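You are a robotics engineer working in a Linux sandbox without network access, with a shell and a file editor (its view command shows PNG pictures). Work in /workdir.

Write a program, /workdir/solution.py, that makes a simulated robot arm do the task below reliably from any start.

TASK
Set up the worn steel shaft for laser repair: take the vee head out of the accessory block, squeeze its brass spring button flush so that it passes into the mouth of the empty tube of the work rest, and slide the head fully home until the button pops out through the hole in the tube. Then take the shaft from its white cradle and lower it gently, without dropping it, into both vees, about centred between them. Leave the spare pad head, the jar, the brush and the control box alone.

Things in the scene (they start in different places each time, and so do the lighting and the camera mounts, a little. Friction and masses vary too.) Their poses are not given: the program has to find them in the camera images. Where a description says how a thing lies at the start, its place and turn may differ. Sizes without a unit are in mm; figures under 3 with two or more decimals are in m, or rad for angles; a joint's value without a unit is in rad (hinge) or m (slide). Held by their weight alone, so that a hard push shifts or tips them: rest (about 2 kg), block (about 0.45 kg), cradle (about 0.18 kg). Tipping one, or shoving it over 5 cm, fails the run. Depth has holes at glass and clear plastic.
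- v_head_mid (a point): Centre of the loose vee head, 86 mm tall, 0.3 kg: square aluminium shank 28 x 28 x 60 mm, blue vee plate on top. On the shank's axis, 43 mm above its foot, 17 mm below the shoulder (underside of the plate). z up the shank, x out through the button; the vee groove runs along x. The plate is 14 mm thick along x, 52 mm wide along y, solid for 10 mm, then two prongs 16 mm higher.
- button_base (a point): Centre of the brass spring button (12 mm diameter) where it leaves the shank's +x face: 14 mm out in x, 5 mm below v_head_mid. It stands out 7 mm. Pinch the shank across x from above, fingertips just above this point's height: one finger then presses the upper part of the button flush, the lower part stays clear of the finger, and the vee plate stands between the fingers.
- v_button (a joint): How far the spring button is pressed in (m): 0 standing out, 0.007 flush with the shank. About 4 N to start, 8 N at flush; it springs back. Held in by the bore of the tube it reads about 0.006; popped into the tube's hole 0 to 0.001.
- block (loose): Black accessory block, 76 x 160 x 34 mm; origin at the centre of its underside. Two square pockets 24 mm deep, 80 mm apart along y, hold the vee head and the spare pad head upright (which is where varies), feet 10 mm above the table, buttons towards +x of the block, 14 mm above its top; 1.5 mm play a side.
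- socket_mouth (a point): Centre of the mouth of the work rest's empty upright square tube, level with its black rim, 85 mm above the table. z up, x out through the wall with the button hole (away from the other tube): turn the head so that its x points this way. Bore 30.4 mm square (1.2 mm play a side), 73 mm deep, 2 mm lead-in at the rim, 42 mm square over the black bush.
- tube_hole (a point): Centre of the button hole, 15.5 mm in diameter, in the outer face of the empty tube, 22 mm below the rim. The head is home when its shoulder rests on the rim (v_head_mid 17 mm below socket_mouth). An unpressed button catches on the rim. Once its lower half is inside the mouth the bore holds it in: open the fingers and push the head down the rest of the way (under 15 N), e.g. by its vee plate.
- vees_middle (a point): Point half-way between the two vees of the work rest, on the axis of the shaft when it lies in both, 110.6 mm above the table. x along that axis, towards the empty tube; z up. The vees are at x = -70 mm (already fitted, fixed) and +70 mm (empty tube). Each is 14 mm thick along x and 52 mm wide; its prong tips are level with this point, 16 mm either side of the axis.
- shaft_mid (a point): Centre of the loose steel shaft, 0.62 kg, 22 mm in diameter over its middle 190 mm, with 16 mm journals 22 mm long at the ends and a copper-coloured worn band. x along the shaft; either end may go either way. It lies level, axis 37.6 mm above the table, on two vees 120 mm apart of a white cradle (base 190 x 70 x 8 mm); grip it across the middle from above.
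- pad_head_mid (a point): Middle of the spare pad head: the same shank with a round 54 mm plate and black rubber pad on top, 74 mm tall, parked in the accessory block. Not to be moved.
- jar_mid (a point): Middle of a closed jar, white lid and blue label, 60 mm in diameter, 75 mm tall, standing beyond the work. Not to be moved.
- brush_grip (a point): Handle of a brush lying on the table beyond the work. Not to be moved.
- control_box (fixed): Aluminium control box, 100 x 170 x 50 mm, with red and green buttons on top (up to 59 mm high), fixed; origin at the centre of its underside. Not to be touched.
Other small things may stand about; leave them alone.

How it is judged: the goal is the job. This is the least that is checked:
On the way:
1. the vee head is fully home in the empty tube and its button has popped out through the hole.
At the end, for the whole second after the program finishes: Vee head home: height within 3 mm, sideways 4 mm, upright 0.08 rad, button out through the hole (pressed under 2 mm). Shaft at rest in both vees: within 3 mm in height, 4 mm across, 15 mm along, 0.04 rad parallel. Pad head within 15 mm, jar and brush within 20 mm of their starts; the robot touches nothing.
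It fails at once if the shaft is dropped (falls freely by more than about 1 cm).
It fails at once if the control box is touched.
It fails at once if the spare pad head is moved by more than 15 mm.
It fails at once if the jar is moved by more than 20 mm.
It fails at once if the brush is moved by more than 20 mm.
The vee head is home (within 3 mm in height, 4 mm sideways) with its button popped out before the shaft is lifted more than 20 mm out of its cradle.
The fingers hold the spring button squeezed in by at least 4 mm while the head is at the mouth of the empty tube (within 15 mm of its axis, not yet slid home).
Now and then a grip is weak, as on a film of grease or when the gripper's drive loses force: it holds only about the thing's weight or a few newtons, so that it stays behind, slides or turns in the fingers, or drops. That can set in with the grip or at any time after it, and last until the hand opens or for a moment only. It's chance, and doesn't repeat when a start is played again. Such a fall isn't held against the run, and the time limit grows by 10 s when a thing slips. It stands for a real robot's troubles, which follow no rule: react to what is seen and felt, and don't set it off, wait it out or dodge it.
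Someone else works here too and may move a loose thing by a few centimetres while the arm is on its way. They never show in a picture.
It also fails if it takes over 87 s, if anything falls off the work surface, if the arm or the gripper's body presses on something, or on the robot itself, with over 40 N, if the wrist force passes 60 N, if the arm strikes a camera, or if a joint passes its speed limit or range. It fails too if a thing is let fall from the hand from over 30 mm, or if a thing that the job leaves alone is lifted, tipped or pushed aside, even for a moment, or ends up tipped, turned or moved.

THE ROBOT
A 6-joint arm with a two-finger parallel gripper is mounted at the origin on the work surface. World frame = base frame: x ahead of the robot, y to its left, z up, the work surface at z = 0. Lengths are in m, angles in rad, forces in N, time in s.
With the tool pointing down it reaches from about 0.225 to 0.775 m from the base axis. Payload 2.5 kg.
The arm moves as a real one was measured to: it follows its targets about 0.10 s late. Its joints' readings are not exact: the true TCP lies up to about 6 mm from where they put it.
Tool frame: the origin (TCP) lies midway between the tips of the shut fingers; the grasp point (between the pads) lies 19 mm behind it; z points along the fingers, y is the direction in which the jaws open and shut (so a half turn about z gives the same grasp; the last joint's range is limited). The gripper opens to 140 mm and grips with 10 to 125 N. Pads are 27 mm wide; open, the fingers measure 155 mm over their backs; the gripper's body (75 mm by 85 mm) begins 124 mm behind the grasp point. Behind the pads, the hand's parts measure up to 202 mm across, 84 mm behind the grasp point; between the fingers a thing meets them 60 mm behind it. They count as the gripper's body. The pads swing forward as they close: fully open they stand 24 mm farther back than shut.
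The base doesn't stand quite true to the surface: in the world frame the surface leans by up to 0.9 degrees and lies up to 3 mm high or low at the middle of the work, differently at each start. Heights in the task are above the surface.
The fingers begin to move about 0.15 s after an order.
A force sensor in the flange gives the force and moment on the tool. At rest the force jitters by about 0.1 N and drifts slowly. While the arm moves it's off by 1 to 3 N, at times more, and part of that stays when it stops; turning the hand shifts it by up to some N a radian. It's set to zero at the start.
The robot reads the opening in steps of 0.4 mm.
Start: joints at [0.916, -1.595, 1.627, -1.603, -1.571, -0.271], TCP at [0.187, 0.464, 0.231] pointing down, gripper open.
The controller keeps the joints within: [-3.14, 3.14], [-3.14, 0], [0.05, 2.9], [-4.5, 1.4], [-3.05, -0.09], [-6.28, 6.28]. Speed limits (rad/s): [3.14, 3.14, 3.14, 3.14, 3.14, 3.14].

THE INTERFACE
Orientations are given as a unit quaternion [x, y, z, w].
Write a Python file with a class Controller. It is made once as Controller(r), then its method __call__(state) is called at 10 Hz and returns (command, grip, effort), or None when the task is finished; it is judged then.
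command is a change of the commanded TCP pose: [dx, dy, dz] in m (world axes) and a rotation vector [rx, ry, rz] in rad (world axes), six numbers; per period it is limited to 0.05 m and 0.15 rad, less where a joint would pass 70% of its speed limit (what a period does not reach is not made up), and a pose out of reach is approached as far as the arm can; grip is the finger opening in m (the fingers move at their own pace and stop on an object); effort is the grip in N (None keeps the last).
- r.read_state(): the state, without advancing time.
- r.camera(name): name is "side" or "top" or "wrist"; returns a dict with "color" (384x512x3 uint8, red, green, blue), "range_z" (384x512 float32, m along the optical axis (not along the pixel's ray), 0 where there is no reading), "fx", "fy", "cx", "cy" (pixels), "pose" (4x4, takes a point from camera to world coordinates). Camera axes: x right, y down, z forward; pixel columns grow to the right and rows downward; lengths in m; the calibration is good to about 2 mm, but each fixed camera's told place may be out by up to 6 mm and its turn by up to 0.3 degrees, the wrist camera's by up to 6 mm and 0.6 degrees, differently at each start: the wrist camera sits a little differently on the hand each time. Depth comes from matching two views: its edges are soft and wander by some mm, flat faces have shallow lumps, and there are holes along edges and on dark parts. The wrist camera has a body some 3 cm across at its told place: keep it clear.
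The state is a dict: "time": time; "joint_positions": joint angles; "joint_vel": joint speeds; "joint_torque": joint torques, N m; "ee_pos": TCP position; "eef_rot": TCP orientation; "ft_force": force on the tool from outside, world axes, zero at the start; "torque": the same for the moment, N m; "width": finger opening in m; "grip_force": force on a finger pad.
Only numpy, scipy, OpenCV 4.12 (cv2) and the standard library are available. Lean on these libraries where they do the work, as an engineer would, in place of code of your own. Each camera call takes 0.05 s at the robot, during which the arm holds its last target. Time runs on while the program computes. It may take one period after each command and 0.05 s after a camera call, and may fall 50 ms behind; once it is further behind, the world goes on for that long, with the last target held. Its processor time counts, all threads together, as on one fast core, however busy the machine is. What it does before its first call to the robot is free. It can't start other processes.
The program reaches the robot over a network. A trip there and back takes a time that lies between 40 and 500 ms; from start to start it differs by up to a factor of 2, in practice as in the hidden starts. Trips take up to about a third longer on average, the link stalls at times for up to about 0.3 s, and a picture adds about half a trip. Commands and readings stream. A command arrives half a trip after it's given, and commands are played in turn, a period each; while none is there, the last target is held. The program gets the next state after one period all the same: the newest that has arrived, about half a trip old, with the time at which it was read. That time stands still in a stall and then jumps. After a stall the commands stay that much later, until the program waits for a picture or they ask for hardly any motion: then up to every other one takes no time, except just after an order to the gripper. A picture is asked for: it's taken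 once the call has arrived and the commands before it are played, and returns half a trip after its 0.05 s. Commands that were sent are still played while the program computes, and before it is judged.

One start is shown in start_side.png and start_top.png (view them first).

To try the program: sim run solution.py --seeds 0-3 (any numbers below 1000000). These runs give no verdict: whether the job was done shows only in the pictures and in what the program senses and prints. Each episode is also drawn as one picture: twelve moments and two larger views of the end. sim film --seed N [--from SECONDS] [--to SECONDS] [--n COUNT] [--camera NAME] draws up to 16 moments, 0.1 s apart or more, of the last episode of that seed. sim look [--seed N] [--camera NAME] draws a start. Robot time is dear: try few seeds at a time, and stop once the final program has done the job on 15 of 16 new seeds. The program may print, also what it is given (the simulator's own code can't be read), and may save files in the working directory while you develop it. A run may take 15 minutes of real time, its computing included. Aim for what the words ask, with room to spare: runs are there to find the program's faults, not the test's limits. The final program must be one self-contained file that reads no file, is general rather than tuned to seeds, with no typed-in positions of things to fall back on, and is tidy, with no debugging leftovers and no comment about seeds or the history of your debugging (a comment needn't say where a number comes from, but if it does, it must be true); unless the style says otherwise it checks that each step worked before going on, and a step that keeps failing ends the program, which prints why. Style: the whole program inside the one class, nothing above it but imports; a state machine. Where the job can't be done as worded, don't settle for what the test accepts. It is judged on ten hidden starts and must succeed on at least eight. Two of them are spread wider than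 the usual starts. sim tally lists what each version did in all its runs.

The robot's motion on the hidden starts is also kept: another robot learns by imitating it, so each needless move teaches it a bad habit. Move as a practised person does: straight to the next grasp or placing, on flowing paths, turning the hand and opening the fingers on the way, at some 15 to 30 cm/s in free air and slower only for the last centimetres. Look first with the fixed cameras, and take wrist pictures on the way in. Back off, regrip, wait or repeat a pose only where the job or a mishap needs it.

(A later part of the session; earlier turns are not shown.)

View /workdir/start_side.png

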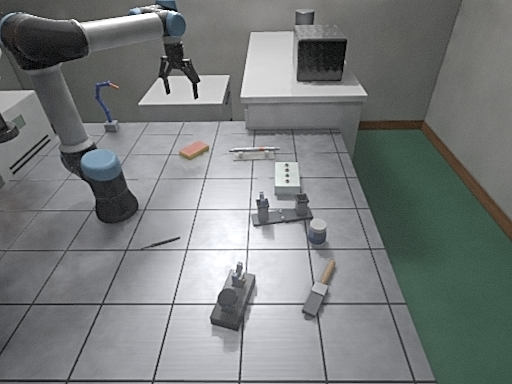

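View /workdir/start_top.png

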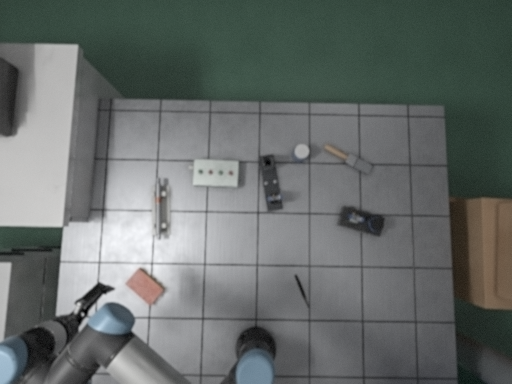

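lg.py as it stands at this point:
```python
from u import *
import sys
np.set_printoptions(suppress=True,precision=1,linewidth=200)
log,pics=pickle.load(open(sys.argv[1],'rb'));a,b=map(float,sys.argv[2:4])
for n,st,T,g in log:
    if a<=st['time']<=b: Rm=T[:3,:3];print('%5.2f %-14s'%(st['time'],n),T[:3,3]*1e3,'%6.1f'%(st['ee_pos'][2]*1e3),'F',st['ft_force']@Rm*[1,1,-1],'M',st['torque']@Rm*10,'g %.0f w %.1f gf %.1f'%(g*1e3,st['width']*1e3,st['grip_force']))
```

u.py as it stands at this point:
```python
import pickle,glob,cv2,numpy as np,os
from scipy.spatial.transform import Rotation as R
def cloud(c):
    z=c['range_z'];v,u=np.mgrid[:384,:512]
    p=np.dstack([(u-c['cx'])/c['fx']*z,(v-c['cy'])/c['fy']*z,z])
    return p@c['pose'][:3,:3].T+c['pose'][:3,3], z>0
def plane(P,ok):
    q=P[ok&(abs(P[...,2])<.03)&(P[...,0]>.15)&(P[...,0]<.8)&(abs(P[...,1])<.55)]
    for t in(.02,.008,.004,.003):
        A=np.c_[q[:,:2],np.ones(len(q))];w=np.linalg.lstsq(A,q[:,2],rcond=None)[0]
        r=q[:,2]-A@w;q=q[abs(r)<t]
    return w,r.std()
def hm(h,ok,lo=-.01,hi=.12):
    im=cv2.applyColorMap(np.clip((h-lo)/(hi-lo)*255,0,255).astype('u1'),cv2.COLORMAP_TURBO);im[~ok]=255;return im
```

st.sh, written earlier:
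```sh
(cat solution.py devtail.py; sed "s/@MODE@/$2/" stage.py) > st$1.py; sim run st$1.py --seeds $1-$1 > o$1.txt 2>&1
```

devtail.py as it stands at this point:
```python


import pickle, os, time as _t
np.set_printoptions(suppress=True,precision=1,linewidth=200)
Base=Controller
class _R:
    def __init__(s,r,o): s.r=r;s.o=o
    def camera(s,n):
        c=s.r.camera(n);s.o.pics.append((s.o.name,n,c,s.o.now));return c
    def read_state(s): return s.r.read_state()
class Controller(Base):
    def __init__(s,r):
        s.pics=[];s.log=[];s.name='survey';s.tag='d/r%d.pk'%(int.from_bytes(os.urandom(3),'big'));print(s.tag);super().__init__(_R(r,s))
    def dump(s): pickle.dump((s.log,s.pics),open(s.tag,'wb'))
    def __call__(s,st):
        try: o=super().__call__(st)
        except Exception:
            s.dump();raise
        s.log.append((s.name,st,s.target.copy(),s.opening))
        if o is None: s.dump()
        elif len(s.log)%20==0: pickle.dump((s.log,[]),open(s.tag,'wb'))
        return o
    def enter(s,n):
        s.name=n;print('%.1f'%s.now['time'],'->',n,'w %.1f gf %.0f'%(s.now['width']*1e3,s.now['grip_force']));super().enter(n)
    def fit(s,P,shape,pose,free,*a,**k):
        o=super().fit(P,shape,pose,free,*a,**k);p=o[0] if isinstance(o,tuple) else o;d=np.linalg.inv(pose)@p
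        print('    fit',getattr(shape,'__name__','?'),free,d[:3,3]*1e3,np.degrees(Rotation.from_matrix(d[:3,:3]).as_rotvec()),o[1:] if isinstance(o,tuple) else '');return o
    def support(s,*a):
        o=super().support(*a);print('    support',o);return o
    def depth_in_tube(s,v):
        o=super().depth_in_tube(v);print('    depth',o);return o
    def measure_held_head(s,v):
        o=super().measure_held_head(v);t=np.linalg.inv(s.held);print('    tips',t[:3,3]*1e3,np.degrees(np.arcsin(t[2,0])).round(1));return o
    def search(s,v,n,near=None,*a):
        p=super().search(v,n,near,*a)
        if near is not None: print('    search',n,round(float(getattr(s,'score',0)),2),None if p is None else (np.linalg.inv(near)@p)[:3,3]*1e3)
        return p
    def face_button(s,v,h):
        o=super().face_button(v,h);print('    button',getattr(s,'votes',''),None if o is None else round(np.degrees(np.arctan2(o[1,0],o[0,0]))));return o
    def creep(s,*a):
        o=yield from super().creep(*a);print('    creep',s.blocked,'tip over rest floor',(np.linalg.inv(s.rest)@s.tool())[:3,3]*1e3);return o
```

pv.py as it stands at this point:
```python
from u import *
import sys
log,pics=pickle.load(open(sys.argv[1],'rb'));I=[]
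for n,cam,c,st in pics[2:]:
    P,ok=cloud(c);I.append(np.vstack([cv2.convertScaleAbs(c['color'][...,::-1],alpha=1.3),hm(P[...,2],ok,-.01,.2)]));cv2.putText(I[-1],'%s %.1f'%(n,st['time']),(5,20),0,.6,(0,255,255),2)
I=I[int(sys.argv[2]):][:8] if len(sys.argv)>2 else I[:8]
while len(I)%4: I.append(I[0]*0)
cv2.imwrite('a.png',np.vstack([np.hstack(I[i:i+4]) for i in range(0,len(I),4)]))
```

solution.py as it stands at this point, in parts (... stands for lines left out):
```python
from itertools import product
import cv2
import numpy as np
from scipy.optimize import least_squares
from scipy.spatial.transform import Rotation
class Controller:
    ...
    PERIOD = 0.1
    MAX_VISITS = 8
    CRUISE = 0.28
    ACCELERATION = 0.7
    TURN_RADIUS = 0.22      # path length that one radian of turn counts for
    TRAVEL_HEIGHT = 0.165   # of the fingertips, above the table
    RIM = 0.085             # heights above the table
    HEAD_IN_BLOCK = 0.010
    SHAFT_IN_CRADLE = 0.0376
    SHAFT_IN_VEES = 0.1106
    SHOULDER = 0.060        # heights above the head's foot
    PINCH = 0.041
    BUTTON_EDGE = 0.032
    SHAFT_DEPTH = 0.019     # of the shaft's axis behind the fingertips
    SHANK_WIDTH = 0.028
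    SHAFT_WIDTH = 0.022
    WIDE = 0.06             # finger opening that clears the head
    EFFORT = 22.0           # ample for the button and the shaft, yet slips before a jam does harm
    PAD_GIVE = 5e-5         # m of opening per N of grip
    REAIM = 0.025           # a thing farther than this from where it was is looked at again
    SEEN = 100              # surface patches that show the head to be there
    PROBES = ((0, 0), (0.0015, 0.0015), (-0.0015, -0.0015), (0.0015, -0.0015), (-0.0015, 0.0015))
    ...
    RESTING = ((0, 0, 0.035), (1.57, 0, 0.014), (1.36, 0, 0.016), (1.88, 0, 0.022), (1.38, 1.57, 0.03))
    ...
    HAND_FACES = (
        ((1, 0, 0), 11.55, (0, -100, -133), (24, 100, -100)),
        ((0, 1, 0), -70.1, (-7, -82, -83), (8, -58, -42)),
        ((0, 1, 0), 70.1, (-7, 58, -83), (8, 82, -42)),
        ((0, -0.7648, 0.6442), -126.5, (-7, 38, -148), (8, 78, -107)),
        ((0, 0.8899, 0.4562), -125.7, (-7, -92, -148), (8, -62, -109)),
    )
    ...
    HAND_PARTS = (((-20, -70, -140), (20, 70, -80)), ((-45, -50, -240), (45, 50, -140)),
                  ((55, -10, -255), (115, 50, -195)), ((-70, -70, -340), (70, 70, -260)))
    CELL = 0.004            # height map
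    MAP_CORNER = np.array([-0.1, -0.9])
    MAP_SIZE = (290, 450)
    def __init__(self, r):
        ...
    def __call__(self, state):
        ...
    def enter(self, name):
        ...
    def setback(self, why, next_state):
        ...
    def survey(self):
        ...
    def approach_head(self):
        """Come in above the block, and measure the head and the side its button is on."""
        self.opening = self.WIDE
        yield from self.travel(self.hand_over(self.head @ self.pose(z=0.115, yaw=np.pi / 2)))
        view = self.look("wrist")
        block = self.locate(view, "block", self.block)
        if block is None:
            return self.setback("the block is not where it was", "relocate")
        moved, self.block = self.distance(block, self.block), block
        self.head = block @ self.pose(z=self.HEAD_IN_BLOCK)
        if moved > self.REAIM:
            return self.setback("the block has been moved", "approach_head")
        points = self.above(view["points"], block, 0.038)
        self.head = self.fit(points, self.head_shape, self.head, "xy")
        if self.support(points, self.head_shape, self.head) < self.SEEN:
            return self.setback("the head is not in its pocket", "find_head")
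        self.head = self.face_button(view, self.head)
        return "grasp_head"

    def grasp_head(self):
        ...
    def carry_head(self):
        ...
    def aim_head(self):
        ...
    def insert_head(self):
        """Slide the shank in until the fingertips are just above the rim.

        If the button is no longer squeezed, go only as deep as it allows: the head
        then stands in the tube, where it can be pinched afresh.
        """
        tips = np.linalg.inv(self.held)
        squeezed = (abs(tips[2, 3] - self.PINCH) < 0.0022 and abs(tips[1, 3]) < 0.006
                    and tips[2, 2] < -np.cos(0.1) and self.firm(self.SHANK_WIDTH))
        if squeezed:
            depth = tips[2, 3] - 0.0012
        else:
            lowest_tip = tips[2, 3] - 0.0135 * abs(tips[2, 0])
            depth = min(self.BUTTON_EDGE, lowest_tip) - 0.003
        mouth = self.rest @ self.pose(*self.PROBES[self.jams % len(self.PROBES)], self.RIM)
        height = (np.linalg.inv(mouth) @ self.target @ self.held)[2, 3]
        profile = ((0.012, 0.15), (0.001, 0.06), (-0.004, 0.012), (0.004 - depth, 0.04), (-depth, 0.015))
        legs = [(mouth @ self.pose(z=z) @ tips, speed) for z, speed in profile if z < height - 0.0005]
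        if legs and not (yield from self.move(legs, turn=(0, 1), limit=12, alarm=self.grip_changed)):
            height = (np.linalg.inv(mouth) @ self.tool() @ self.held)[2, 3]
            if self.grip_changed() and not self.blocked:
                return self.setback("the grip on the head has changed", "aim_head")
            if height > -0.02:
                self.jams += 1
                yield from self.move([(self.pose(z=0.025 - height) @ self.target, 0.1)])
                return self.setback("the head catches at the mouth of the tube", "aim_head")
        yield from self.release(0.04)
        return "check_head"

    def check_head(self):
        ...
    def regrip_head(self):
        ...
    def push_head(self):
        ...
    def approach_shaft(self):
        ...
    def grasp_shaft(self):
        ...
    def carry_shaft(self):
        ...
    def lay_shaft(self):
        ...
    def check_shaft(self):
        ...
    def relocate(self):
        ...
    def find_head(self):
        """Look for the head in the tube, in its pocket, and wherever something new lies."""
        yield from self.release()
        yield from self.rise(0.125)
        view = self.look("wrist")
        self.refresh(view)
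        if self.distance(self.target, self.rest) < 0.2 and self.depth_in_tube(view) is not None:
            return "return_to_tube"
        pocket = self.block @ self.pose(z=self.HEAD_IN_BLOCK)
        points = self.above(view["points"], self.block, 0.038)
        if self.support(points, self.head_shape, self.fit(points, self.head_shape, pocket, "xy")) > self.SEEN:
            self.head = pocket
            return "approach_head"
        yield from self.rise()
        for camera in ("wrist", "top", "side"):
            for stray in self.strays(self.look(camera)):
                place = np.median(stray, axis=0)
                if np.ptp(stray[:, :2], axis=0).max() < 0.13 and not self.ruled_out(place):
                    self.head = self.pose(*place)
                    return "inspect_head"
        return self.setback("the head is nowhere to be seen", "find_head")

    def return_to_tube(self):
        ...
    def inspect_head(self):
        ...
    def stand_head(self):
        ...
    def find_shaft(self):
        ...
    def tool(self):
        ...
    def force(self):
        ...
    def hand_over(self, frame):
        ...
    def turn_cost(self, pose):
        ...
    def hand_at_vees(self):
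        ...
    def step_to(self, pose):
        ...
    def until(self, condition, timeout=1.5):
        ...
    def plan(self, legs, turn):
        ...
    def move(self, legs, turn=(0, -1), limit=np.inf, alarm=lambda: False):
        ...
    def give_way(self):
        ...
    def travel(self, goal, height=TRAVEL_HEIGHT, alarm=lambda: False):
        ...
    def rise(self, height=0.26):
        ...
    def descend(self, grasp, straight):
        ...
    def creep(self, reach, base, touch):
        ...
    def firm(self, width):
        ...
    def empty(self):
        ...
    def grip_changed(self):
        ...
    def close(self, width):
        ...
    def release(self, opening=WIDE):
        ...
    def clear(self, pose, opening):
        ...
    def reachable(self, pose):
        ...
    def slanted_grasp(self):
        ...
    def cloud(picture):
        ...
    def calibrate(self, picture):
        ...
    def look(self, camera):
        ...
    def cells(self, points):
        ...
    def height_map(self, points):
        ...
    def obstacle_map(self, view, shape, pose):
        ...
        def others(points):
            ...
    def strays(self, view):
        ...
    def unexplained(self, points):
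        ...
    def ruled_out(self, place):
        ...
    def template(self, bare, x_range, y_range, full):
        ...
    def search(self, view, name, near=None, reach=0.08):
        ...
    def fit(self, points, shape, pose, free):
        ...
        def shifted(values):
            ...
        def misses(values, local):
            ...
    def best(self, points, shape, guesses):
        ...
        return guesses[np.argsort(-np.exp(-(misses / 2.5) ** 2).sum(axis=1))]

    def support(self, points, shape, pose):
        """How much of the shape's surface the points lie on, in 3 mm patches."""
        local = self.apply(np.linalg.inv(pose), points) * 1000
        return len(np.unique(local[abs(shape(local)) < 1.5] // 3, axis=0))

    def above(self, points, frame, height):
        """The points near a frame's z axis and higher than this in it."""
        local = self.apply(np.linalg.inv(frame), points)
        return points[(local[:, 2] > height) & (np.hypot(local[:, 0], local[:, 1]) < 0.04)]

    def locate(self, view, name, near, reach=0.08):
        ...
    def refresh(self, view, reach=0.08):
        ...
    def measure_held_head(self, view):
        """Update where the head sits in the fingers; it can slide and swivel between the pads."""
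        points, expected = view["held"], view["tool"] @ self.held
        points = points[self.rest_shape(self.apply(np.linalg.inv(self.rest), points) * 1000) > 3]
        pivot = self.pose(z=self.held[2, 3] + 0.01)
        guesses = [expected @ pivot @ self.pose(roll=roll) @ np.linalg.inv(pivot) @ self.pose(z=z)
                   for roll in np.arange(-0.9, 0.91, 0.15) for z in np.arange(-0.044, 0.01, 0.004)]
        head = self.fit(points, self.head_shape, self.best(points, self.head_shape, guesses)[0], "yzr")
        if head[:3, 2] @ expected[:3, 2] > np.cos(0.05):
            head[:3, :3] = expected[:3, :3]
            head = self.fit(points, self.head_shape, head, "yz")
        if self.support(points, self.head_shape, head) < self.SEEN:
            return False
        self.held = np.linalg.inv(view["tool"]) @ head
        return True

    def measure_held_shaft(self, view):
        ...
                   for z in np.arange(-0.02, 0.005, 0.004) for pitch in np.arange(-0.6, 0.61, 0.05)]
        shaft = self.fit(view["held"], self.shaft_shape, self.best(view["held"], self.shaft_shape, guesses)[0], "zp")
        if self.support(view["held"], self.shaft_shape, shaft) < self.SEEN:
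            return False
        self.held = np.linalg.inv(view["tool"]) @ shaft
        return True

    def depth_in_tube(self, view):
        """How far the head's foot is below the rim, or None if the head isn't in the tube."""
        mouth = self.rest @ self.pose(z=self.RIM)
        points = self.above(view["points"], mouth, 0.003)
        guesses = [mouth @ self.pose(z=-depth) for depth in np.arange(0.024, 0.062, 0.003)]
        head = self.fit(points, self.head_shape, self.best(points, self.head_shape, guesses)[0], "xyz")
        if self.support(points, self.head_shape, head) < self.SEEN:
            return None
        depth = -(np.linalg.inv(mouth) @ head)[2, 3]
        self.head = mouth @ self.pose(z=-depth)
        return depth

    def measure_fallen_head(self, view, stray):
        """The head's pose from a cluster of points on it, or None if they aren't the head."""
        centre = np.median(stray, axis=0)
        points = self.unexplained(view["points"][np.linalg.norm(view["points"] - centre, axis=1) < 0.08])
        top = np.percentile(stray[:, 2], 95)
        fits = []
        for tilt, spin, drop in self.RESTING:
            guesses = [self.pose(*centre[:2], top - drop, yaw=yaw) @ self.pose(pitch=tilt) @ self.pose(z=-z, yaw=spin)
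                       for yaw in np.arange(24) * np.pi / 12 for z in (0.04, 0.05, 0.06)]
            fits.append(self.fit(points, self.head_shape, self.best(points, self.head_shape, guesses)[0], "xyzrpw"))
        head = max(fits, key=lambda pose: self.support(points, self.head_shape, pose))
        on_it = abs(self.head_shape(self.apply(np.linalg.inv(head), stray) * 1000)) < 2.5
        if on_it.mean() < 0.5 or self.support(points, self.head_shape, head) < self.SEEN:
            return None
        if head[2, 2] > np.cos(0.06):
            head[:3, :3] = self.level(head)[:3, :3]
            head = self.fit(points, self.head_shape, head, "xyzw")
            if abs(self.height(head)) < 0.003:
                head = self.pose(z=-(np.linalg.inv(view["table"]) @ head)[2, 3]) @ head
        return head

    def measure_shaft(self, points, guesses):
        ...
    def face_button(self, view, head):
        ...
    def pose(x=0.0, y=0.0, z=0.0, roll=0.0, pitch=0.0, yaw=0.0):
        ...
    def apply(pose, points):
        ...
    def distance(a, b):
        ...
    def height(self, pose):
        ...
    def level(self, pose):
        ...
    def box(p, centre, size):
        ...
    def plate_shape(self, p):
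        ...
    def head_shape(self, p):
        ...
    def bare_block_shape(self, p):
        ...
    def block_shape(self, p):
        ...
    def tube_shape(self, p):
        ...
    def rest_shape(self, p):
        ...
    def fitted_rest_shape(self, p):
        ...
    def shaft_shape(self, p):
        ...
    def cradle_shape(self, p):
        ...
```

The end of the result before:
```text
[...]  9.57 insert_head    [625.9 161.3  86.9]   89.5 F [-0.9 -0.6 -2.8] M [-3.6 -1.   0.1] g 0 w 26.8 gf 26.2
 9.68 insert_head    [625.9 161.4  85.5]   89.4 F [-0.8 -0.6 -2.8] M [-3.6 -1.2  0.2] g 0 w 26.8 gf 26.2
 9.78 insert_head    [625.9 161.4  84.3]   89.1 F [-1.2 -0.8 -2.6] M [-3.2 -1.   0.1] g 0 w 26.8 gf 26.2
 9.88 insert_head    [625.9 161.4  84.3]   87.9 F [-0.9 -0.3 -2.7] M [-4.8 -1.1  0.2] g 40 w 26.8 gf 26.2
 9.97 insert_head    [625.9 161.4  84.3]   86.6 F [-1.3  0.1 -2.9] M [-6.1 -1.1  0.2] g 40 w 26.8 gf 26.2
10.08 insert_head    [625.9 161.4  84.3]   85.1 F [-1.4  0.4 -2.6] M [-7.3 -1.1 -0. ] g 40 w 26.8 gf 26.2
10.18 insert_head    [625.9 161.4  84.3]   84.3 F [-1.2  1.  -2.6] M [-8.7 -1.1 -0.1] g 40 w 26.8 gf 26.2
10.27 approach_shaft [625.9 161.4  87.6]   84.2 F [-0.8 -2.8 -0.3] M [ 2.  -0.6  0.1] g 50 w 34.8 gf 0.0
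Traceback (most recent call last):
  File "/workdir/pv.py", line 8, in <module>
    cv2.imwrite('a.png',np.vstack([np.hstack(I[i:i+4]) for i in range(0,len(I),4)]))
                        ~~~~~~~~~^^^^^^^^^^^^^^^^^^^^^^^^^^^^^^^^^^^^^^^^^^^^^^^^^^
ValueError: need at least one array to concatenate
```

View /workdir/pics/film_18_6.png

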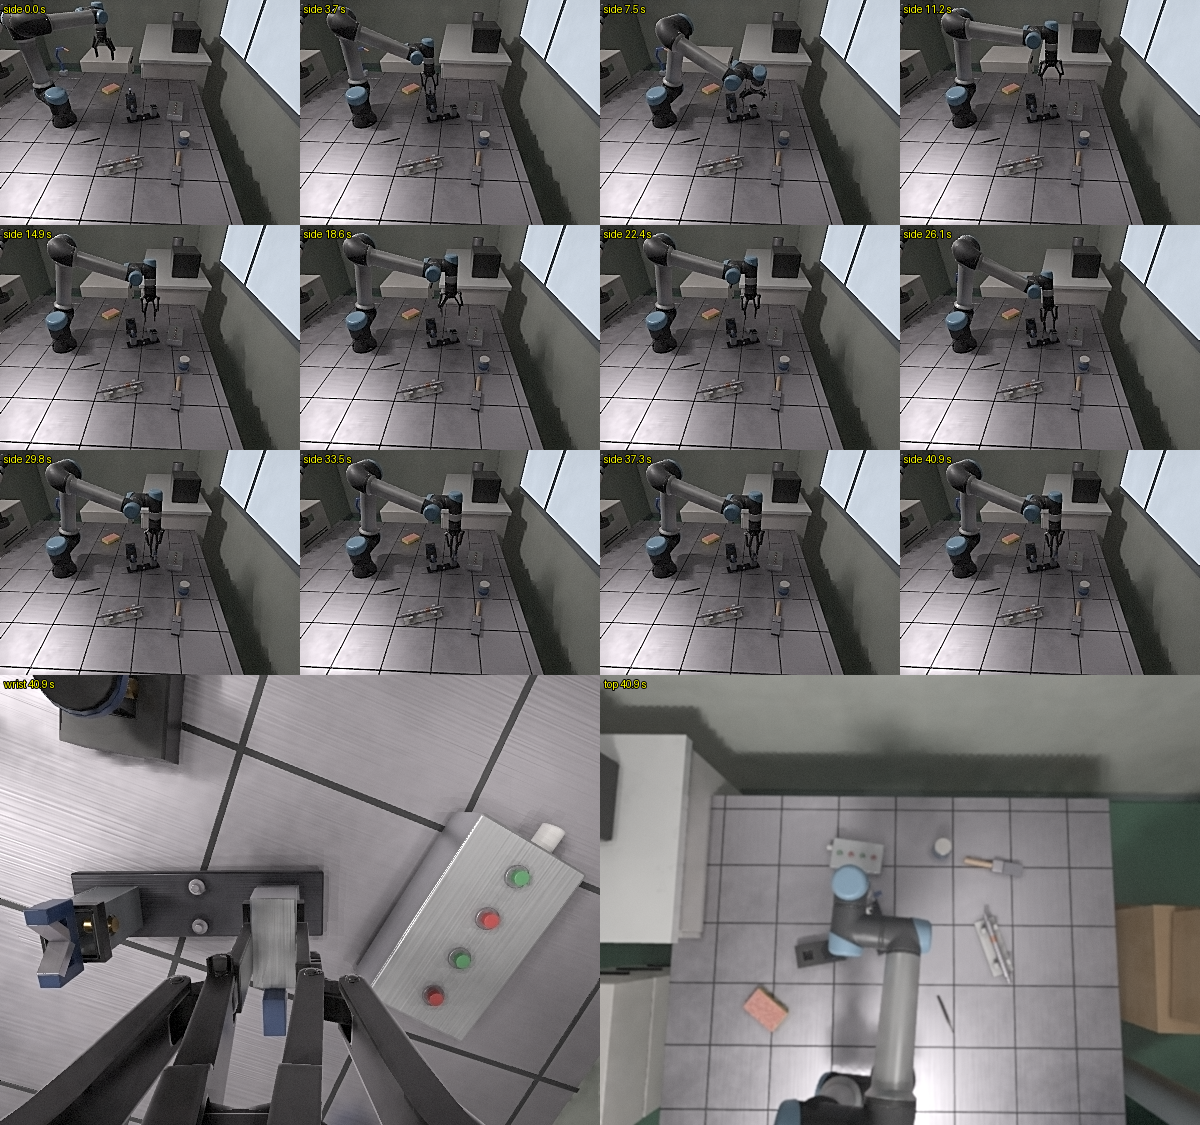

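```bash
cd /workdir; python3 - <<'E'
s=open('solution.py').read()
def rep(a,b,n=1):
    global s
    assert s.count(a)>=1,a
    s=s.replace(a,b)
def sub(start,end,new):
    global s
    a=s.index(start);b=s.index(end,a);s=s[:a]+new+s[b:]
sub('        fits = []\n','        if head[2, 2] > np.cos(0.06)','''        corners = np.array(list(product((-0.014, 0.014), (-0.014, 0.014), (0, 0.06))))
        fits = []
        for tilt, spin, drop in self.RESTING:
            guesses = [self.pose(*centre[:2], top - drop, yaw=yaw) @ self.pose(pitch=tilt)
                       @ self.pose(y=y, z=-z) @ self.pose(yaw=spin)
                       for yaw in np.arange(24) * np.pi / 12 for y in (-0.005, 0.005) for z in (0.04, 0.05, 0.06)]
            for guess in self.best(stray, self.head_shape, guesses)[:2]:
                head = self.fit(points, self.head_shape, guess, "xyzrpw")
                if self.apply(np.linalg.inv(view["table"]) @ head, corners)[:, 2].min() > -0.004:
                    fits.append(head)
        head = max(fits, key=lambda pose: self.share(stray, self.head_shape, pose), default=None)
        if head is None or self.share(stray, self.head_shape, head) < self.EXPLAINED:
            return None
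''')
rep('''    def above(''','''    def share(self, points, shape, pose):
        """The share of the points that lie on the shape's surface."""
        return (abs(shape(self.apply(np.linalg.inv(pose), points) * 1000)) < 1.5).sum() / max(len(points), 1)

    def shows_head(self, points, pose):
        return (self.support(points, self.head_shape, pose) > self.SEEN
                and self.share(points, self.head_shape, pose) > self.EXPLAINED)

    def above(''')
rep('self.support(points, self.head_shape, self.head) < self.SEEN','not self.shows_head(points, self.head)')
rep('self.support(points, self.head_shape, self.fit(points, self.head_shape, pocket, "xy")) > self.SEEN','self.shows_head(points, self.fit(points, self.head_shape, pocket, "xy"))')
rep('self.support(points, self.head_shape, head) < self.SEEN','not self.shows_head(points, head)')
rep('''    PROBES =''','''    EXPLAINED = 0.4         # share of the points there that must lie on it
    PROBES =''')
rep('''        profile = ((0.012, 0.15), (0.001, 0.06), (-0.004, 0.012), (0.004 - depth, 0.04), (-depth, 0.015))
''','''        profile = ((0.012, 0.15), (0.001, 0.06), (-0.004, 0.012), (0.004 - depth, 0.04), (-depth, 0.015))
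        if height < -0.02:
            profile = ((-depth, 0.007),)
''')
open('solution.py','w').write(s)
s=open('devtail.py').read()
s=s.replace("s.o.pics.append((s.o.name,n,c,s.o.now))","o=s.o;f=open(o.tag+'p','ab');pickle.dump((o.name,n,c,o.now,{k:v for k,v in o.__dict__.items() if k in('rest','block','cradle','head','shaft','held','mount','told_mount','table','opening','target','head_home','scenery')}),f);f.close()")
s=s.replace("    def depth_in_tube","    def share(s,*a):\n        o=super().share(*a);print('    share %.2f'%o);return o\n    def depth_in_tube").replace("len(s.log)%20==0","len(s.log)%10==0")
open('devtail.py','w').write(s)
s=open('u.py').read()+'''
def loadp(f):
    L=[];h=open(f+'p','rb')
    while 1:
        try: L.append(pickle.load(h))
        except EOFError: return L
'''
open('u.py','w').write(s)
s=open('pv.py').read().replace("log,pics=pickle.load(open(sys.argv[1],'rb'))","pics=loadp(sys.argv[1])").replace("n,cam,c,st in","n,cam,c,st,_ in");open('pv.py','w').write(s)
E
sh st.sh 6 "(0.6,0)" & sh st.sh 7 "(0,0.6)" & sh st.sh 8 "(0,-0.6)" & wait;  cat o6.txt o7.txt o8.txt | grep -v "fit "
```

```text
seed 6: ran (49.86 s, 0.57 s of it while the program computed)
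  peaks (forces smoothed over 0.04 s; joint_speed as a share of its limit): {'wrist_N': 15.48, 'joint_speed': 0.36}
  printed:
    d/r14822486.pk
    0.0 -> approach_head w 139.9 gf 0
        search block 0.93 [-4.8 -3.1 -7.5]
        support 318
        share 0.92
        button [np.int64(0), np.int64(201)] 12
    2.2 -> grasp_head w 60.1 gf 0
    4.0 -> carry_head w 26.8 gf 25
    7.8 -> find_head w 130.0 gf 0
        search block 0.93 [12.7 -2.   1.2]
        search rest 0.71 [ 1.4  3.8 -8.8]
        support 0
        depth None
        support 0
    10.2 -> inspect_head w 60.1 gf 0
        share 0.40
        share 0.40
        share 0.47
        share 0.59
        share 0.44
        share 0.44
        share 0.93
        share 0.92
        share 0.93
    11.3 -> stand_head w 110.0 gf 0
        creep True tip over rest floor [ 33.  164.5  20. ]
    19.0 -> inspect_head w 79.8 gf 0
        share 0.94
        share 0.94
        share 0.44
        share 0.45
        share 0.47
        share 0.45
        share 0.40
        share 0.39
        share 0.40
        share 0.38
        share 0.94
        button [np.int64(179), np.int64(0)] -1
    20.5 -> grasp_head w 110.0 gf 0
    22.5 -> carry_head w 26.8 gf 24
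    24.2 -> aim_head w 26.8 gf 23
        support 342
        share 0.98
        tips [-0.   0.3 46.2] -0.0
        search rest 0.87 [1.5 3.4 0.3]
    24.2 -> insert_head w 26.8 gf 23
    24.5 s: the grip on the head has changed
    24.5 -> aim_head w 26.5 gf 27
        support 322
        share 0.97
        tips [ 0.   0.3 46.1] 0.0
        search rest 0.87 [ 2.4  2.1 -0. ]
    24.5 -> insert_head w 26.5 gf 27
    26.6 -> check_head w 40.1 gf 0
        support 365
        share 0.91
        depth 0.03389338002869512
    26.6 s: the button has caught on the rim
    26.6 -> regrip_head w 40.1 gf 0
    27.6 -> insert_head w 26.8 gf 27
    28.8 -> check_head w 36.7 gf 0
        support 253
        share 0.97
        depth 0.057589157862992194
    28.8 -> push_head w 36.7 gf 0
        creep True tip over rest floor [ 0.2 -0.1 84.8]
    31.0 -> check_head w 40.1 gf 0
        support 226
        share 0.98
        depth 0.05968881718589546
    31.0 -> approach_shaft w 40.1 gf 0
        search cradle 0.97 [ -1.    8.9 -10. ]
    34.2 -> grasp_shaft w 49.9 gf 0
    35.7 -> carry_shaft w 20.8 gf 25
    38.3 -> find_shaft w 20.8 gf 23
        search block 0.67 [-37.6  22.4   1.5]
        search rest 0.91 [-2.8  0.1  0.7]
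    41.0 -> approach_shaft w 60.1 gf 0
    42.4 -> grasp_shaft w 49.9 gf 0
    43.8 -> carry_shaft w 20.4 gf 23
        support 710
        search rest 0.63 [-3.4  9.5 -0.7]
    45.4 -> lay_shaft w 20.4 gf 23
        creep True tip over rest floor [-70.3  -0.1 102.8]
    47.6 -> check_shaft w 49.1 gf 0
    47.9 -> done w 49.9 gf 0
    Done: the head is home and the shaft lies in both vees.
seed 6 drawn, picture: /workdir/pics/film_19_6.png
1 run
seed 7: ran (51.85 s, 0.53 s of it while the program computed)
  peaks (forces smoothed over 0.04 s; joint_speed as a share of its limit): {'wrist_N': 32.19, 'joint_speed': 0.68}
  printed:
    d/r1234296.pk
    0.0 -> approach_head w 139.9 gf 0
        search block 0.93 [-4.7 -6.5 -3.9]
        support 319
        share 0.91
        button [np.int64(0), np.int64(229)] 35
    3.6 -> grasp_head w 60.1 gf 0
    5.2 -> carry_head w 26.8 gf 25
    9.2 -> find_head w 130.0 gf 0
        search block 0.58 None
        search rest 0.75 [-0.6 12.6 -6.3]
        support 0
    11.4 -> inspect_head w 60.1 gf 0
        share 0.27
        share 0.26
        share 0.34
        share 0.96
        share 0.95
        share 0.96
    12.7 -> stand_head w 110.0 gf 0
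        creep True tip over rest floor [-135.8  133.7   22.2]
    21.2 -> inspect_head w 79.8 gf 0
        share 0.94
        share 0.94
        share 0.45
        share 0.45
        share 0.35
        share 0.35
        share 0.35
        share 0.34
        share 0.42
        share 0.39
        share 0.94
        button [np.int64(226), np.int64(0)] 30
    22.9 -> grasp_head w 110.0 gf 0
    26.8 -> carry_head w 26.8 gf 24
    28.5 -> aim_head w 26.8 gf 24
        support 344
        share 0.98
        tips [ 0.  -0.1 40.2] 0.0
        search rest 0.87 [-0.7  2.2  1.5]
    28.5 -> insert_head w 26.8 gf 24
    30.8 -> check_head w 38.9 gf 0
        support 338
        share 0.97
        depth 0.04025877331099726
    30.8 -> push_head w 38.9 gf 0
        creep True tip over rest floor [ 0.3 -0.2 84.8]
    33.4 -> check_head w 40.1 gf 0
        support 249
        share 0.98
        depth 0.059788208870149545
    33.4 -> approach_shaft w 40.1 gf 0
        search cradle 0.95 [ 0.   4.  -3.5]
    36.6 -> grasp_shaft w 49.9 gf 0
    38.1 -> carry_shaft w 20.8 gf 24
    40.8 -> find_shaft w 20.8 gf 42
        search block 0.86 [ 0.7  1.6 -0.9]
        search rest 0.89 [ 0.5  3.7 -2.8]
    43.4 -> approach_shaft w 60.1 gf 0
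    45.0 -> grasp_shaft w 49.9 gf 0
    46.3 -> carry_shaft w 20.4 gf 24
        support 622
        search rest 0.68 [-0.5  0.7  2. ]
    48.0 -> lay_shaft w 20.4 gf 23
        creep True tip over rest floor [-70.   -0.1 102.1]
    49.9 -> check_shaft w 49.9 gf 0
    50.4 -> done w 49.9 gf 0
    Done: the head is home and the shaft lies in both vees.
seed 7 drawn, picture: /workdir/pics/film_20_7.png
1 run
seed 8: stopped at 19.58 s: the force at the wrist passed 60 N (19.58 s, 0.3 s of it while the program computed)
  peaks (forces smoothed over 0.04 s; joint_speed as a share of its limit): {'wrist_N': 60.48, 'joint_speed': 0.7}; upsets: ['rest was moved 16 mm at 6.6 s']
  printed:
    d/r869642.pk
    0.0 -> approach_head w 139.9 gf 0
        search block 0.91 [ 5.1 -2.4 -5.9]
        support 315
        share 0.90
        button [np.int64(0), np.int64(284)] -17
    2.7 -> grasp_head w 60.1 gf 0
    4.5 -> carry_head w 26.8 gf 24
    8.5 -> find_head w 130.0 gf 0
        search block 0.85 [1.6 0.1 0.2]
        search rest 0.72 [19.  10.2 -7. ]
        support 0
    10.8 -> inspect_head w 60.1 gf 0
        share 0.88
        share 0.88
        share 0.88
        share 0.88
        share 0.88
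    11.8 -> stand_head w 110.0 gf 0
seed 8 drawn, picture: /workdir/pics/film_21_8.png
1 run
```

```bash
cd /workdir; python3 lg.py d/r869642.pk 11.7 20; python3 pv.py d/r869642.pk;  sim film --seed 8 --from 12 --to 19.6 --n 12
```

View /workdir/pics/film_21_8.png

```text
11.73 inspect_head   [406.7 121.7 135. ]  193.8 F [0.2 0.7 0.8] M [ 0.3  0.1 -0.1] g 110 w 110.0 gf 0.0
11.83 stand_head     [406.6 121.8 137.7]  170.7 F [-0.4  0.2 -0.3] M [ 0.5  0.1 -0. ] g 50 w 110.0 gf 0.0
12.46 stand_head     [406.4 121.8 141.9]  135.0 F [0.4 0.9 0.6] M [-0.   0.3 -0. ] g 50 w 110.0 gf 0.0
12.57 stand_head     [405.9 122.  145.7]  136.2 F [ 0.1  0.8 -0.2] M [-0.1  0.2 -0.2] g 50 w 110.0 gf 0.0
12.66 stand_head     [405.1 122.2 149.2]  138.7 F [-0.1  0.6 -0.2] M [-0.4 -0.1  0. ] g 50 w 97.9 gf 0.0
12.78 stand_head     [404.2 122.5 152.2]  143.1 F [ 0.3  1.1 -0.3] M [ 0.   0.7 -0. ] g 50 w 68.8 gf 0.0
12.87 stand_head     [403.1 122.8 154.6]  146.0 F [-1.4  2.1 -1. ] M [0.2 0.9 0. ] g 50 w 50.3 gf 0.0
12.97 stand_head     [402.  123.2 156.5]  149.3 F [-1.4  2.3 -0.8] M [ 0.4  1.9 -0.1] g 50 w 49.9 gf 0.0
13.05 stand_head     [400.7 123.5 158.1]  151.7 F [-1.9  2.  -1. ] M [ 0.6  3.2 -0. ] g 50 w 49.9 gf 0.0
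13.17 stand_head     [399.4 123.9 159.4]  154.5 F [-1.4  3.2 -0.8] M [ 0.7  4.6 -0.3] g 50 w 49.9 gf 0.0
13.28 stand_head     [397.9 124.4 160.4]  156.6 F [-1.9  3.4 -0.2] M [ 0.8  5.8 -0.1] g 50 w 49.9 gf 0.0
13.38 stand_head     [396.3 124.9 161.3]  158.1 F [-2.2  2.9  0.2] M [ 0.8  6.9 -0.1] g 50 w 49.9 gf 0.0
13.47 stand_head     [394.4 125.5 161.9]  159.4 F [-3.8  3.2 -0.2] M [ 0.6  7.9 -0.1] g 50 w 49.9 gf 0.0
13.57 stand_head     [392.3 126.1 162.3]  160.3 F [-4.3  3.3 -0.8] M [0.2 8.8 0. ] g 50 w 49.9 gf 0.0
13.68 stand_head     [390.2 126.7 162.4]  161.2 F [-4.4  4.4 -1.1] M [-0.4  9.7  0.1] g 50 w 49.9 gf 0.0
13.75 stand_head     [388.7 127.2 162.1]  161.7 F [-5.   4.2 -0.6] M [-1.  10.3  0.3] g 50 w 49.9 gf 0.0
13.87 stand_head     [386.7 127.8 161.2]  162.1 F [-6.   3.6 -0.9] M [-1.7 11.2  0.2] g 50 w 49.9 gf 0.0
13.97 stand_head     [378.3 130.3 144.1]  162.1 F [-6.3  3.9 -1.1] M [-1.6 12.1  0.1] g 50 w 49.9 gf 0.0
14.07 stand_head     [375.1 131.3 117.7]  161.7 F [-5.2  4.5 -0.1] M [-1.  12.9 -0.7] g 50 w 49.9 gf 0.0
14.18 stand_head     [374.5 131.5  95.3]  155.9 F [-7.2  4.8  0.4] M [ 0.2 12.2 -1.2] g 50 w 49.9 gf 0.0
14.27 stand_head     [374.5 131.5  79.3]  139.6 F [-6.6  5.3  0.6] M [ 0.2 13.1 -1.2] g 50 w 49.9 gf 0.0
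14.38 stand_head     [374.5 131.5  69.7]  113.6 F [-6.1  6.2 -0.2] M [-0.1 14.1 -1.3] g 50 w 49.9 gf 0.0
14.47 stand_head     [374.5 131.5  66.5]   92.7 F [-5.9  6.1 -1. ] M [-0.1 14.1 -1.2] g 50 w 49.9 gf 0.0
14.57 stand_head     [376.7 130.8  64.1]   78.9 F [-5.2  5.7 -0.2] M [ 0.  14.2 -1.1] g 50 w 49.9 gf 0.0
14.67 stand_head     [383.5 128.7  56.9]   70.0 F [-5.8  4.9 -0.5] M [-0.  14.3 -1.2] g 50 w 49.9 gf 0.0
14.75 stand_head     [393.2 125.8  46.5]   66.7 F [-5.7  5.1 -0.7] M [-0.1 14.1 -1.2] g 50 w 49.9 gf 0.0
14.87 stand_head     [402.1 123.   37.1]   62.8 F [-5.3  5.   0.1] M [-0.2 13.3 -1.1] g 50 w 49.9 gf 0.0
14.97 stand_head     [410.  120.6  28.7]   56.1 F [-6.1  5.4  0.6] M [-0.1 13.4 -1.4] g 50 w 49.9 gf 0.0
15.07 stand_head     [417.8 118.3  20.4]   45.8 F [-6.1  5.3 -0.2] M [-0.2 13.5 -1.2] g 50 w 49.9 gf 0.0
15.18 stand_head     [422.7 116.7  15.1]   36.3 F [-5.6  5.4 -1.1] M [-0.1 13.6 -1.2] g 50 w 49.9 gf 0.0
15.28 stand_head     [426.  115.7  11.6]   27.8 F [-6.   6.  -0.5] M [-0.1 13.5 -1.2] g 50 w 49.9 gf 0.0
15.38 stand_head     [428.1 115.1   9.4]   20.2 F [-5.4  5.6 -0.8] M [-0.2 13.6 -1.2] g 50 w 49.9 gf 0.0
15.47 stand_head     [428.1 115.1   9.4]   14.9 F [-6.2  5.4  0. ] M [-0.  13.4 -1.1] g 0 w 49.9 gf 0.0
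15.57 stand_head     [428.1 115.1   9.4]   11.4 F [-5.8  5.5 -0.2] M [-0.3 13.5 -1.2] g 0 w 49.9 gf 0.0
15.67 stand_head     [428.1 115.1   9.4]    9.7 F [-6.   5.1 -0.6] M [-0.  13.6 -1.2] g 0 w 49.9 gf 0.0
15.78 stand_head     [428.1 115.1   9.4]    9.3 F [-5.9  5.1 -0.5] M [-0.2 13.6 -1.3] g 0 w 40.1 gf 0.0
15.88 stand_head     [428.1 115.1  12.6]    9.6 F [-7.5  4.9  1. ] M [ 1.3  9.5 -1.6] g 0 w 26.8 gf 25.3
15.97 stand_head     [428.1 115.1  21.5]    9.6 F [-7.2  4.6  0.9] M [ 2.1  9.5 -1.8] g 0 w 26.8 gf 25.3
16.07 stand_head     [428.1 115.1  31.4]    9.9 F [-3.4  4.9 -3. ] M [-0.1 21.5 -1.2] g 0 w 26.8 gf 24.9
16.18 stand_head     [428.1 115.1  44.9]   13.8 F [-3.   5.2 -3.7] M [-0.1 21.7 -1.2] g 0 w 26.8 gf 24.9
16.27 stand_head     [428.1 115.1  61.5]   21.4 F [-3.6  5.5 -3. ] M [ 0.2 20.9 -1. ] g 0 w 26.8 gf 24.9
16.36 stand_head     [428.1 115.1  80.1]   30.4 F [-3.2  5.4 -3.3] M [ 0.7 22.2 -1.2] g 0 w 26.8 gf 24.9
16.47 stand_head     [428.1 115.1  97.8]   43.9 F [-2.3  6.1 -3.2] M [ 0.7 21.5 -1.1] g 0 w 26.8 gf 24.8
16.57 stand_head     [428.1 115.2 113.7]   58.5 F [-3.8  3.8 -2.4] M [ 1.  19.4 -1. ] g 0 w 26.8 gf 24.9
16.68 stand_head     [428.2 116.3 126.5]   74.5 F [-4.2  5.  -2.1] M [ 1.2 17.4 -1. ] g 0 w 26.8 gf 24.8
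16.77 stand_head     [428.4 118.4 137.6]   90.1 F [-5.1  6.3 -1.5] M [ 1.2 15.3 -1. ] g 0 w 26.8 gf 24.8
16.87 stand_head     [428.7 121.4 147.1]  104.3 F [-5.8  5.1 -2.1] M [ 1.8 12.3 -0.9] g 0 w 26.8 gf 24.8
16.98 stand_head     [429.1 125.5 155.4]  118.5 F [-6.2  5.4 -0.9] M [ 1.8  9.3 -0.8] g 0 w 26.8 gf 24.8
17.07 stand_head     [429.7 130.6 162.3]  128.8 F [-6.5  5.8  0.5] M [ 1.9  6.4 -0.9] g 0 w 26.8 gf 24.8
17.16 stand_head     [430.3 136.8 168.1]  137.8 F [-7.   6.7  0.2] M [ 2.   3.4 -0.8] g 0 w 26.8 gf 24.8
17.26 stand_head     [431.1 144.5 172.6]  146.2 F [-7.2  5.7  0.3] M [ 1.8  0.2 -1. ] g 0 w 26.8 gf 24.8
17.38 stand_head     [432.1 153.9 175.7]  154.4 F [-8.   5.8 -0. ] M [ 1.5 -3.9 -0.9] g 0 w 26.8 gf 24.8
17.47 stand_head     [433.3 165.7 177.1]  159.6 F [-9.5  4.6  0.7] M [ 1.3 -6.9 -1.1] g 0 w 26.8 gf 24.8
17.57 stand_head     [434.8 179.8 176.2]  164.1 F [-8.5  4.9  1. ] M [  1.3 -10.4  -1.1] g 0 w 26.8 gf 24.8
17.60 stand_head     [436.6 196.5 169.9]  165.3 F [-8.8  4.4  1.1] M [  1.  -11.1  -1.2] g 0 w 26.8 gf 24.8
17.77 stand_head     [438.3 213.2 149.9]  168.0 F [-11.6   6.9   0.9] M [ -1.7 -18.   -2. ] g 0 w 26.8 gf 24.8
17.86 stand_head     [439.  219.7 123.9]  168.7 F [-7.9  4.  -0.2] M [  3.8 -13.8  -0.8] g 0 w 26.8 gf 24.8
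17.98 stand_head     [439.1 220.5  97. ]  167.3 F [-10.8   4.3   1. ] M [  1.2 -18.2  -1.6] g 0 w 26.8 gf 24.9
18.07 stand_head     [439.1 220.5  74.3]  158.4 F [-11.    5.4   1.8] M [  0.3 -21.   -1.7] g 0 w 26.8 gf 24.9
18.17 stand_head     [439.1 220.5  58. ]  141.3 F [-9.3  6.6  0.8] M [ -2.6 -19.1  -1.9] g 0 w 26.8 gf 24.9
18.27 stand_head     [439.1 220.5  48.3]  114.6 F [-9.6  7.  -0.3] M [ -1.5 -19.9  -1.9] g 0 w 26.8 gf 24.9
18.38 stand_head     [439.1 220.5  45.1]   88.9 F [-9.6  5.9 -0.6] M [ -0.2 -21.2  -1.8] g 0 w 26.8 gf 24.9
18.48 stand_head     [439.1 220.5  42.3]   66.9 F [-10.9   4.4  -1.4] M [  0.2 -22.   -1.9] g 0 w 26.8 gf 24.9
18.87 stand_head     [439.  220.4  35.4]   37.0 F [-9.8  5.4 -0.9] M [  0.1 -20.8  -1.8] g 0 w 26.8 gf 24.9
picture: /workdir/pics/part_0_8.png
```

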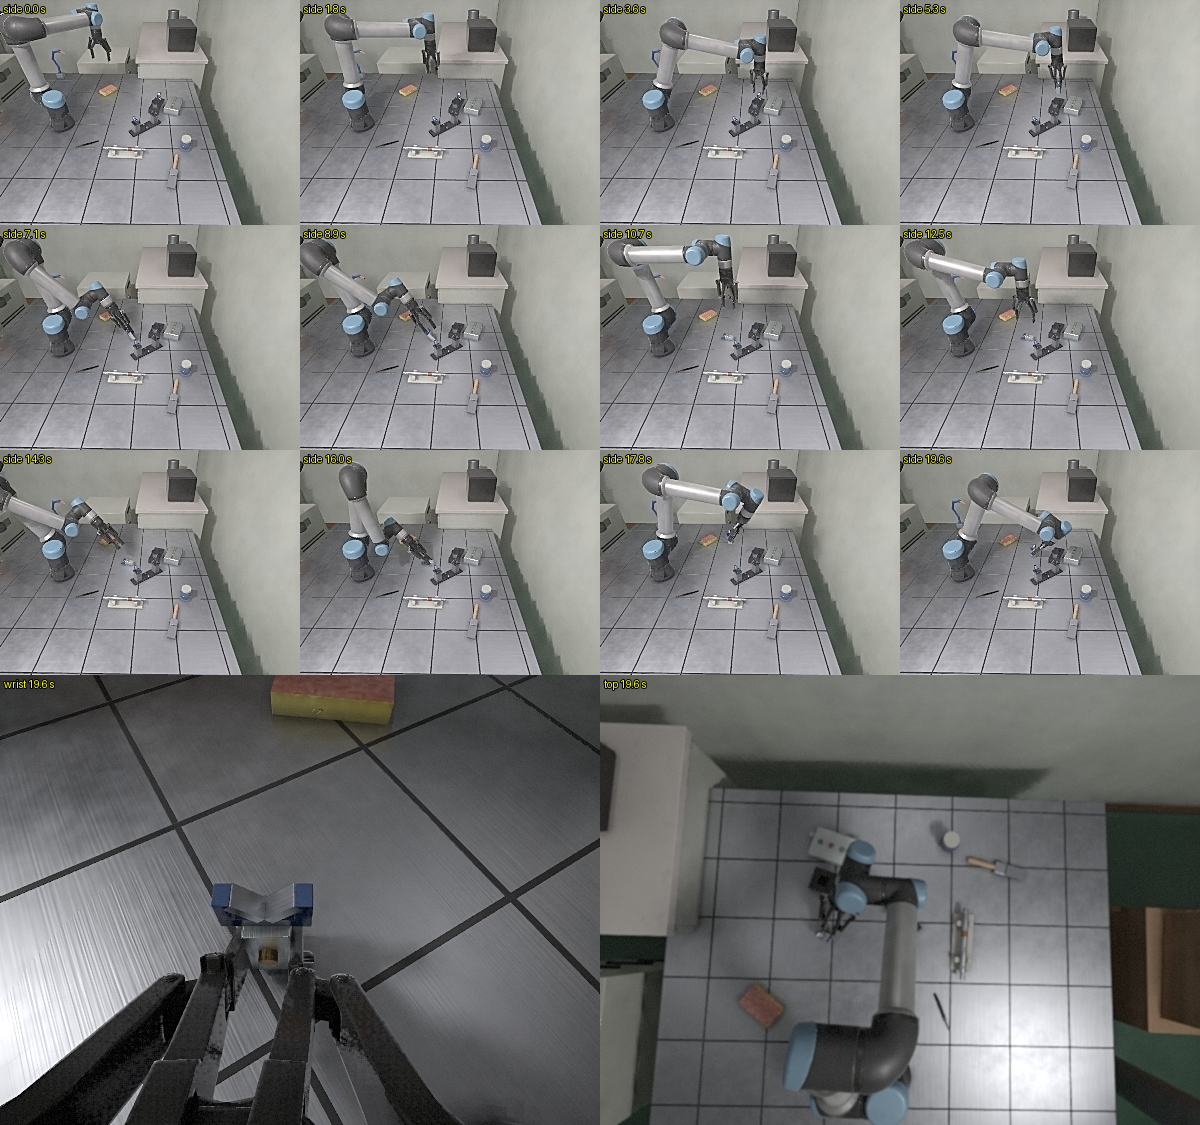

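```bash
cd /workdir; cat > v.py <<'E'
from u import *
from solution import Controller
I=[]
class Rb:
    def camera(s,n): return s.c
r=Rb();c=Controller(r)
for f in ['d/r14822486.pk','d/r1234296.pk']:
  for n,cam,p,st,d in loadp(f):
    if n=='carry_shaft':
        c.__dict__.update(d);c.now=st;r.c=p;v=c.look('wrist');i=c.cells(c.rest[None,:2,3])[0];H=v['heights'][i[0]-60:i[0]+36,i[1]-64:i[1]+64]
        I.append(np.vstack([p['color'][...,::-1],cv2.resize(hm(H,H>-.5),None,fx=4,fy=4,interpolation=0)]))
cv2.imwrite('a.png',cv2.resize(np.hstack(I),None,fx=1.5,fy=1.5))
E
python3 v.py; grep -A6 "4[36].. -> carry_shaft" o6.txt o7.txt
```

View /workdir/a.png

```text
o6.txt:    43.8 -> carry_shaft w 20.4 gf 23
o6.txt-        fit shaft_shape zp [-0.  0.  0.] [-0.  0.  0.] 
o6.txt-        support 710
o6.txt-        search rest 0.63 [-3.4  9.5 -0.7]
o6.txt-        fit fitted_rest_shape xyw [  2.5 -11.9   0. ] [-0.  -0.  -6.8] 
o6.txt-    45.4 -> lay_shaft w 20.4 gf 23
o6.txt-        creep True tip over rest floor [-70.3  -0.1 102.8]
--
o7.txt:    46.3 -> carry_shaft w 20.4 gf 24
o7.txt-        fit shaft_shape zp [ 0. -0.  1.] [-0.   0.4 -0. ] 
o7.txt-        support 622
o7.txt-        search rest 0.68 [-0.5  0.7  2. ]
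o7.txt-        fit fitted_rest_shape xyw [-1.   0.8 -0. ] [-0.  -0.   4.1] 
o7.txt-    48.0 -> lay_shaft w 20.4 gf 23
o7.txt-        creep True tip over rest floor [-70.   -0.1 102.1]
```

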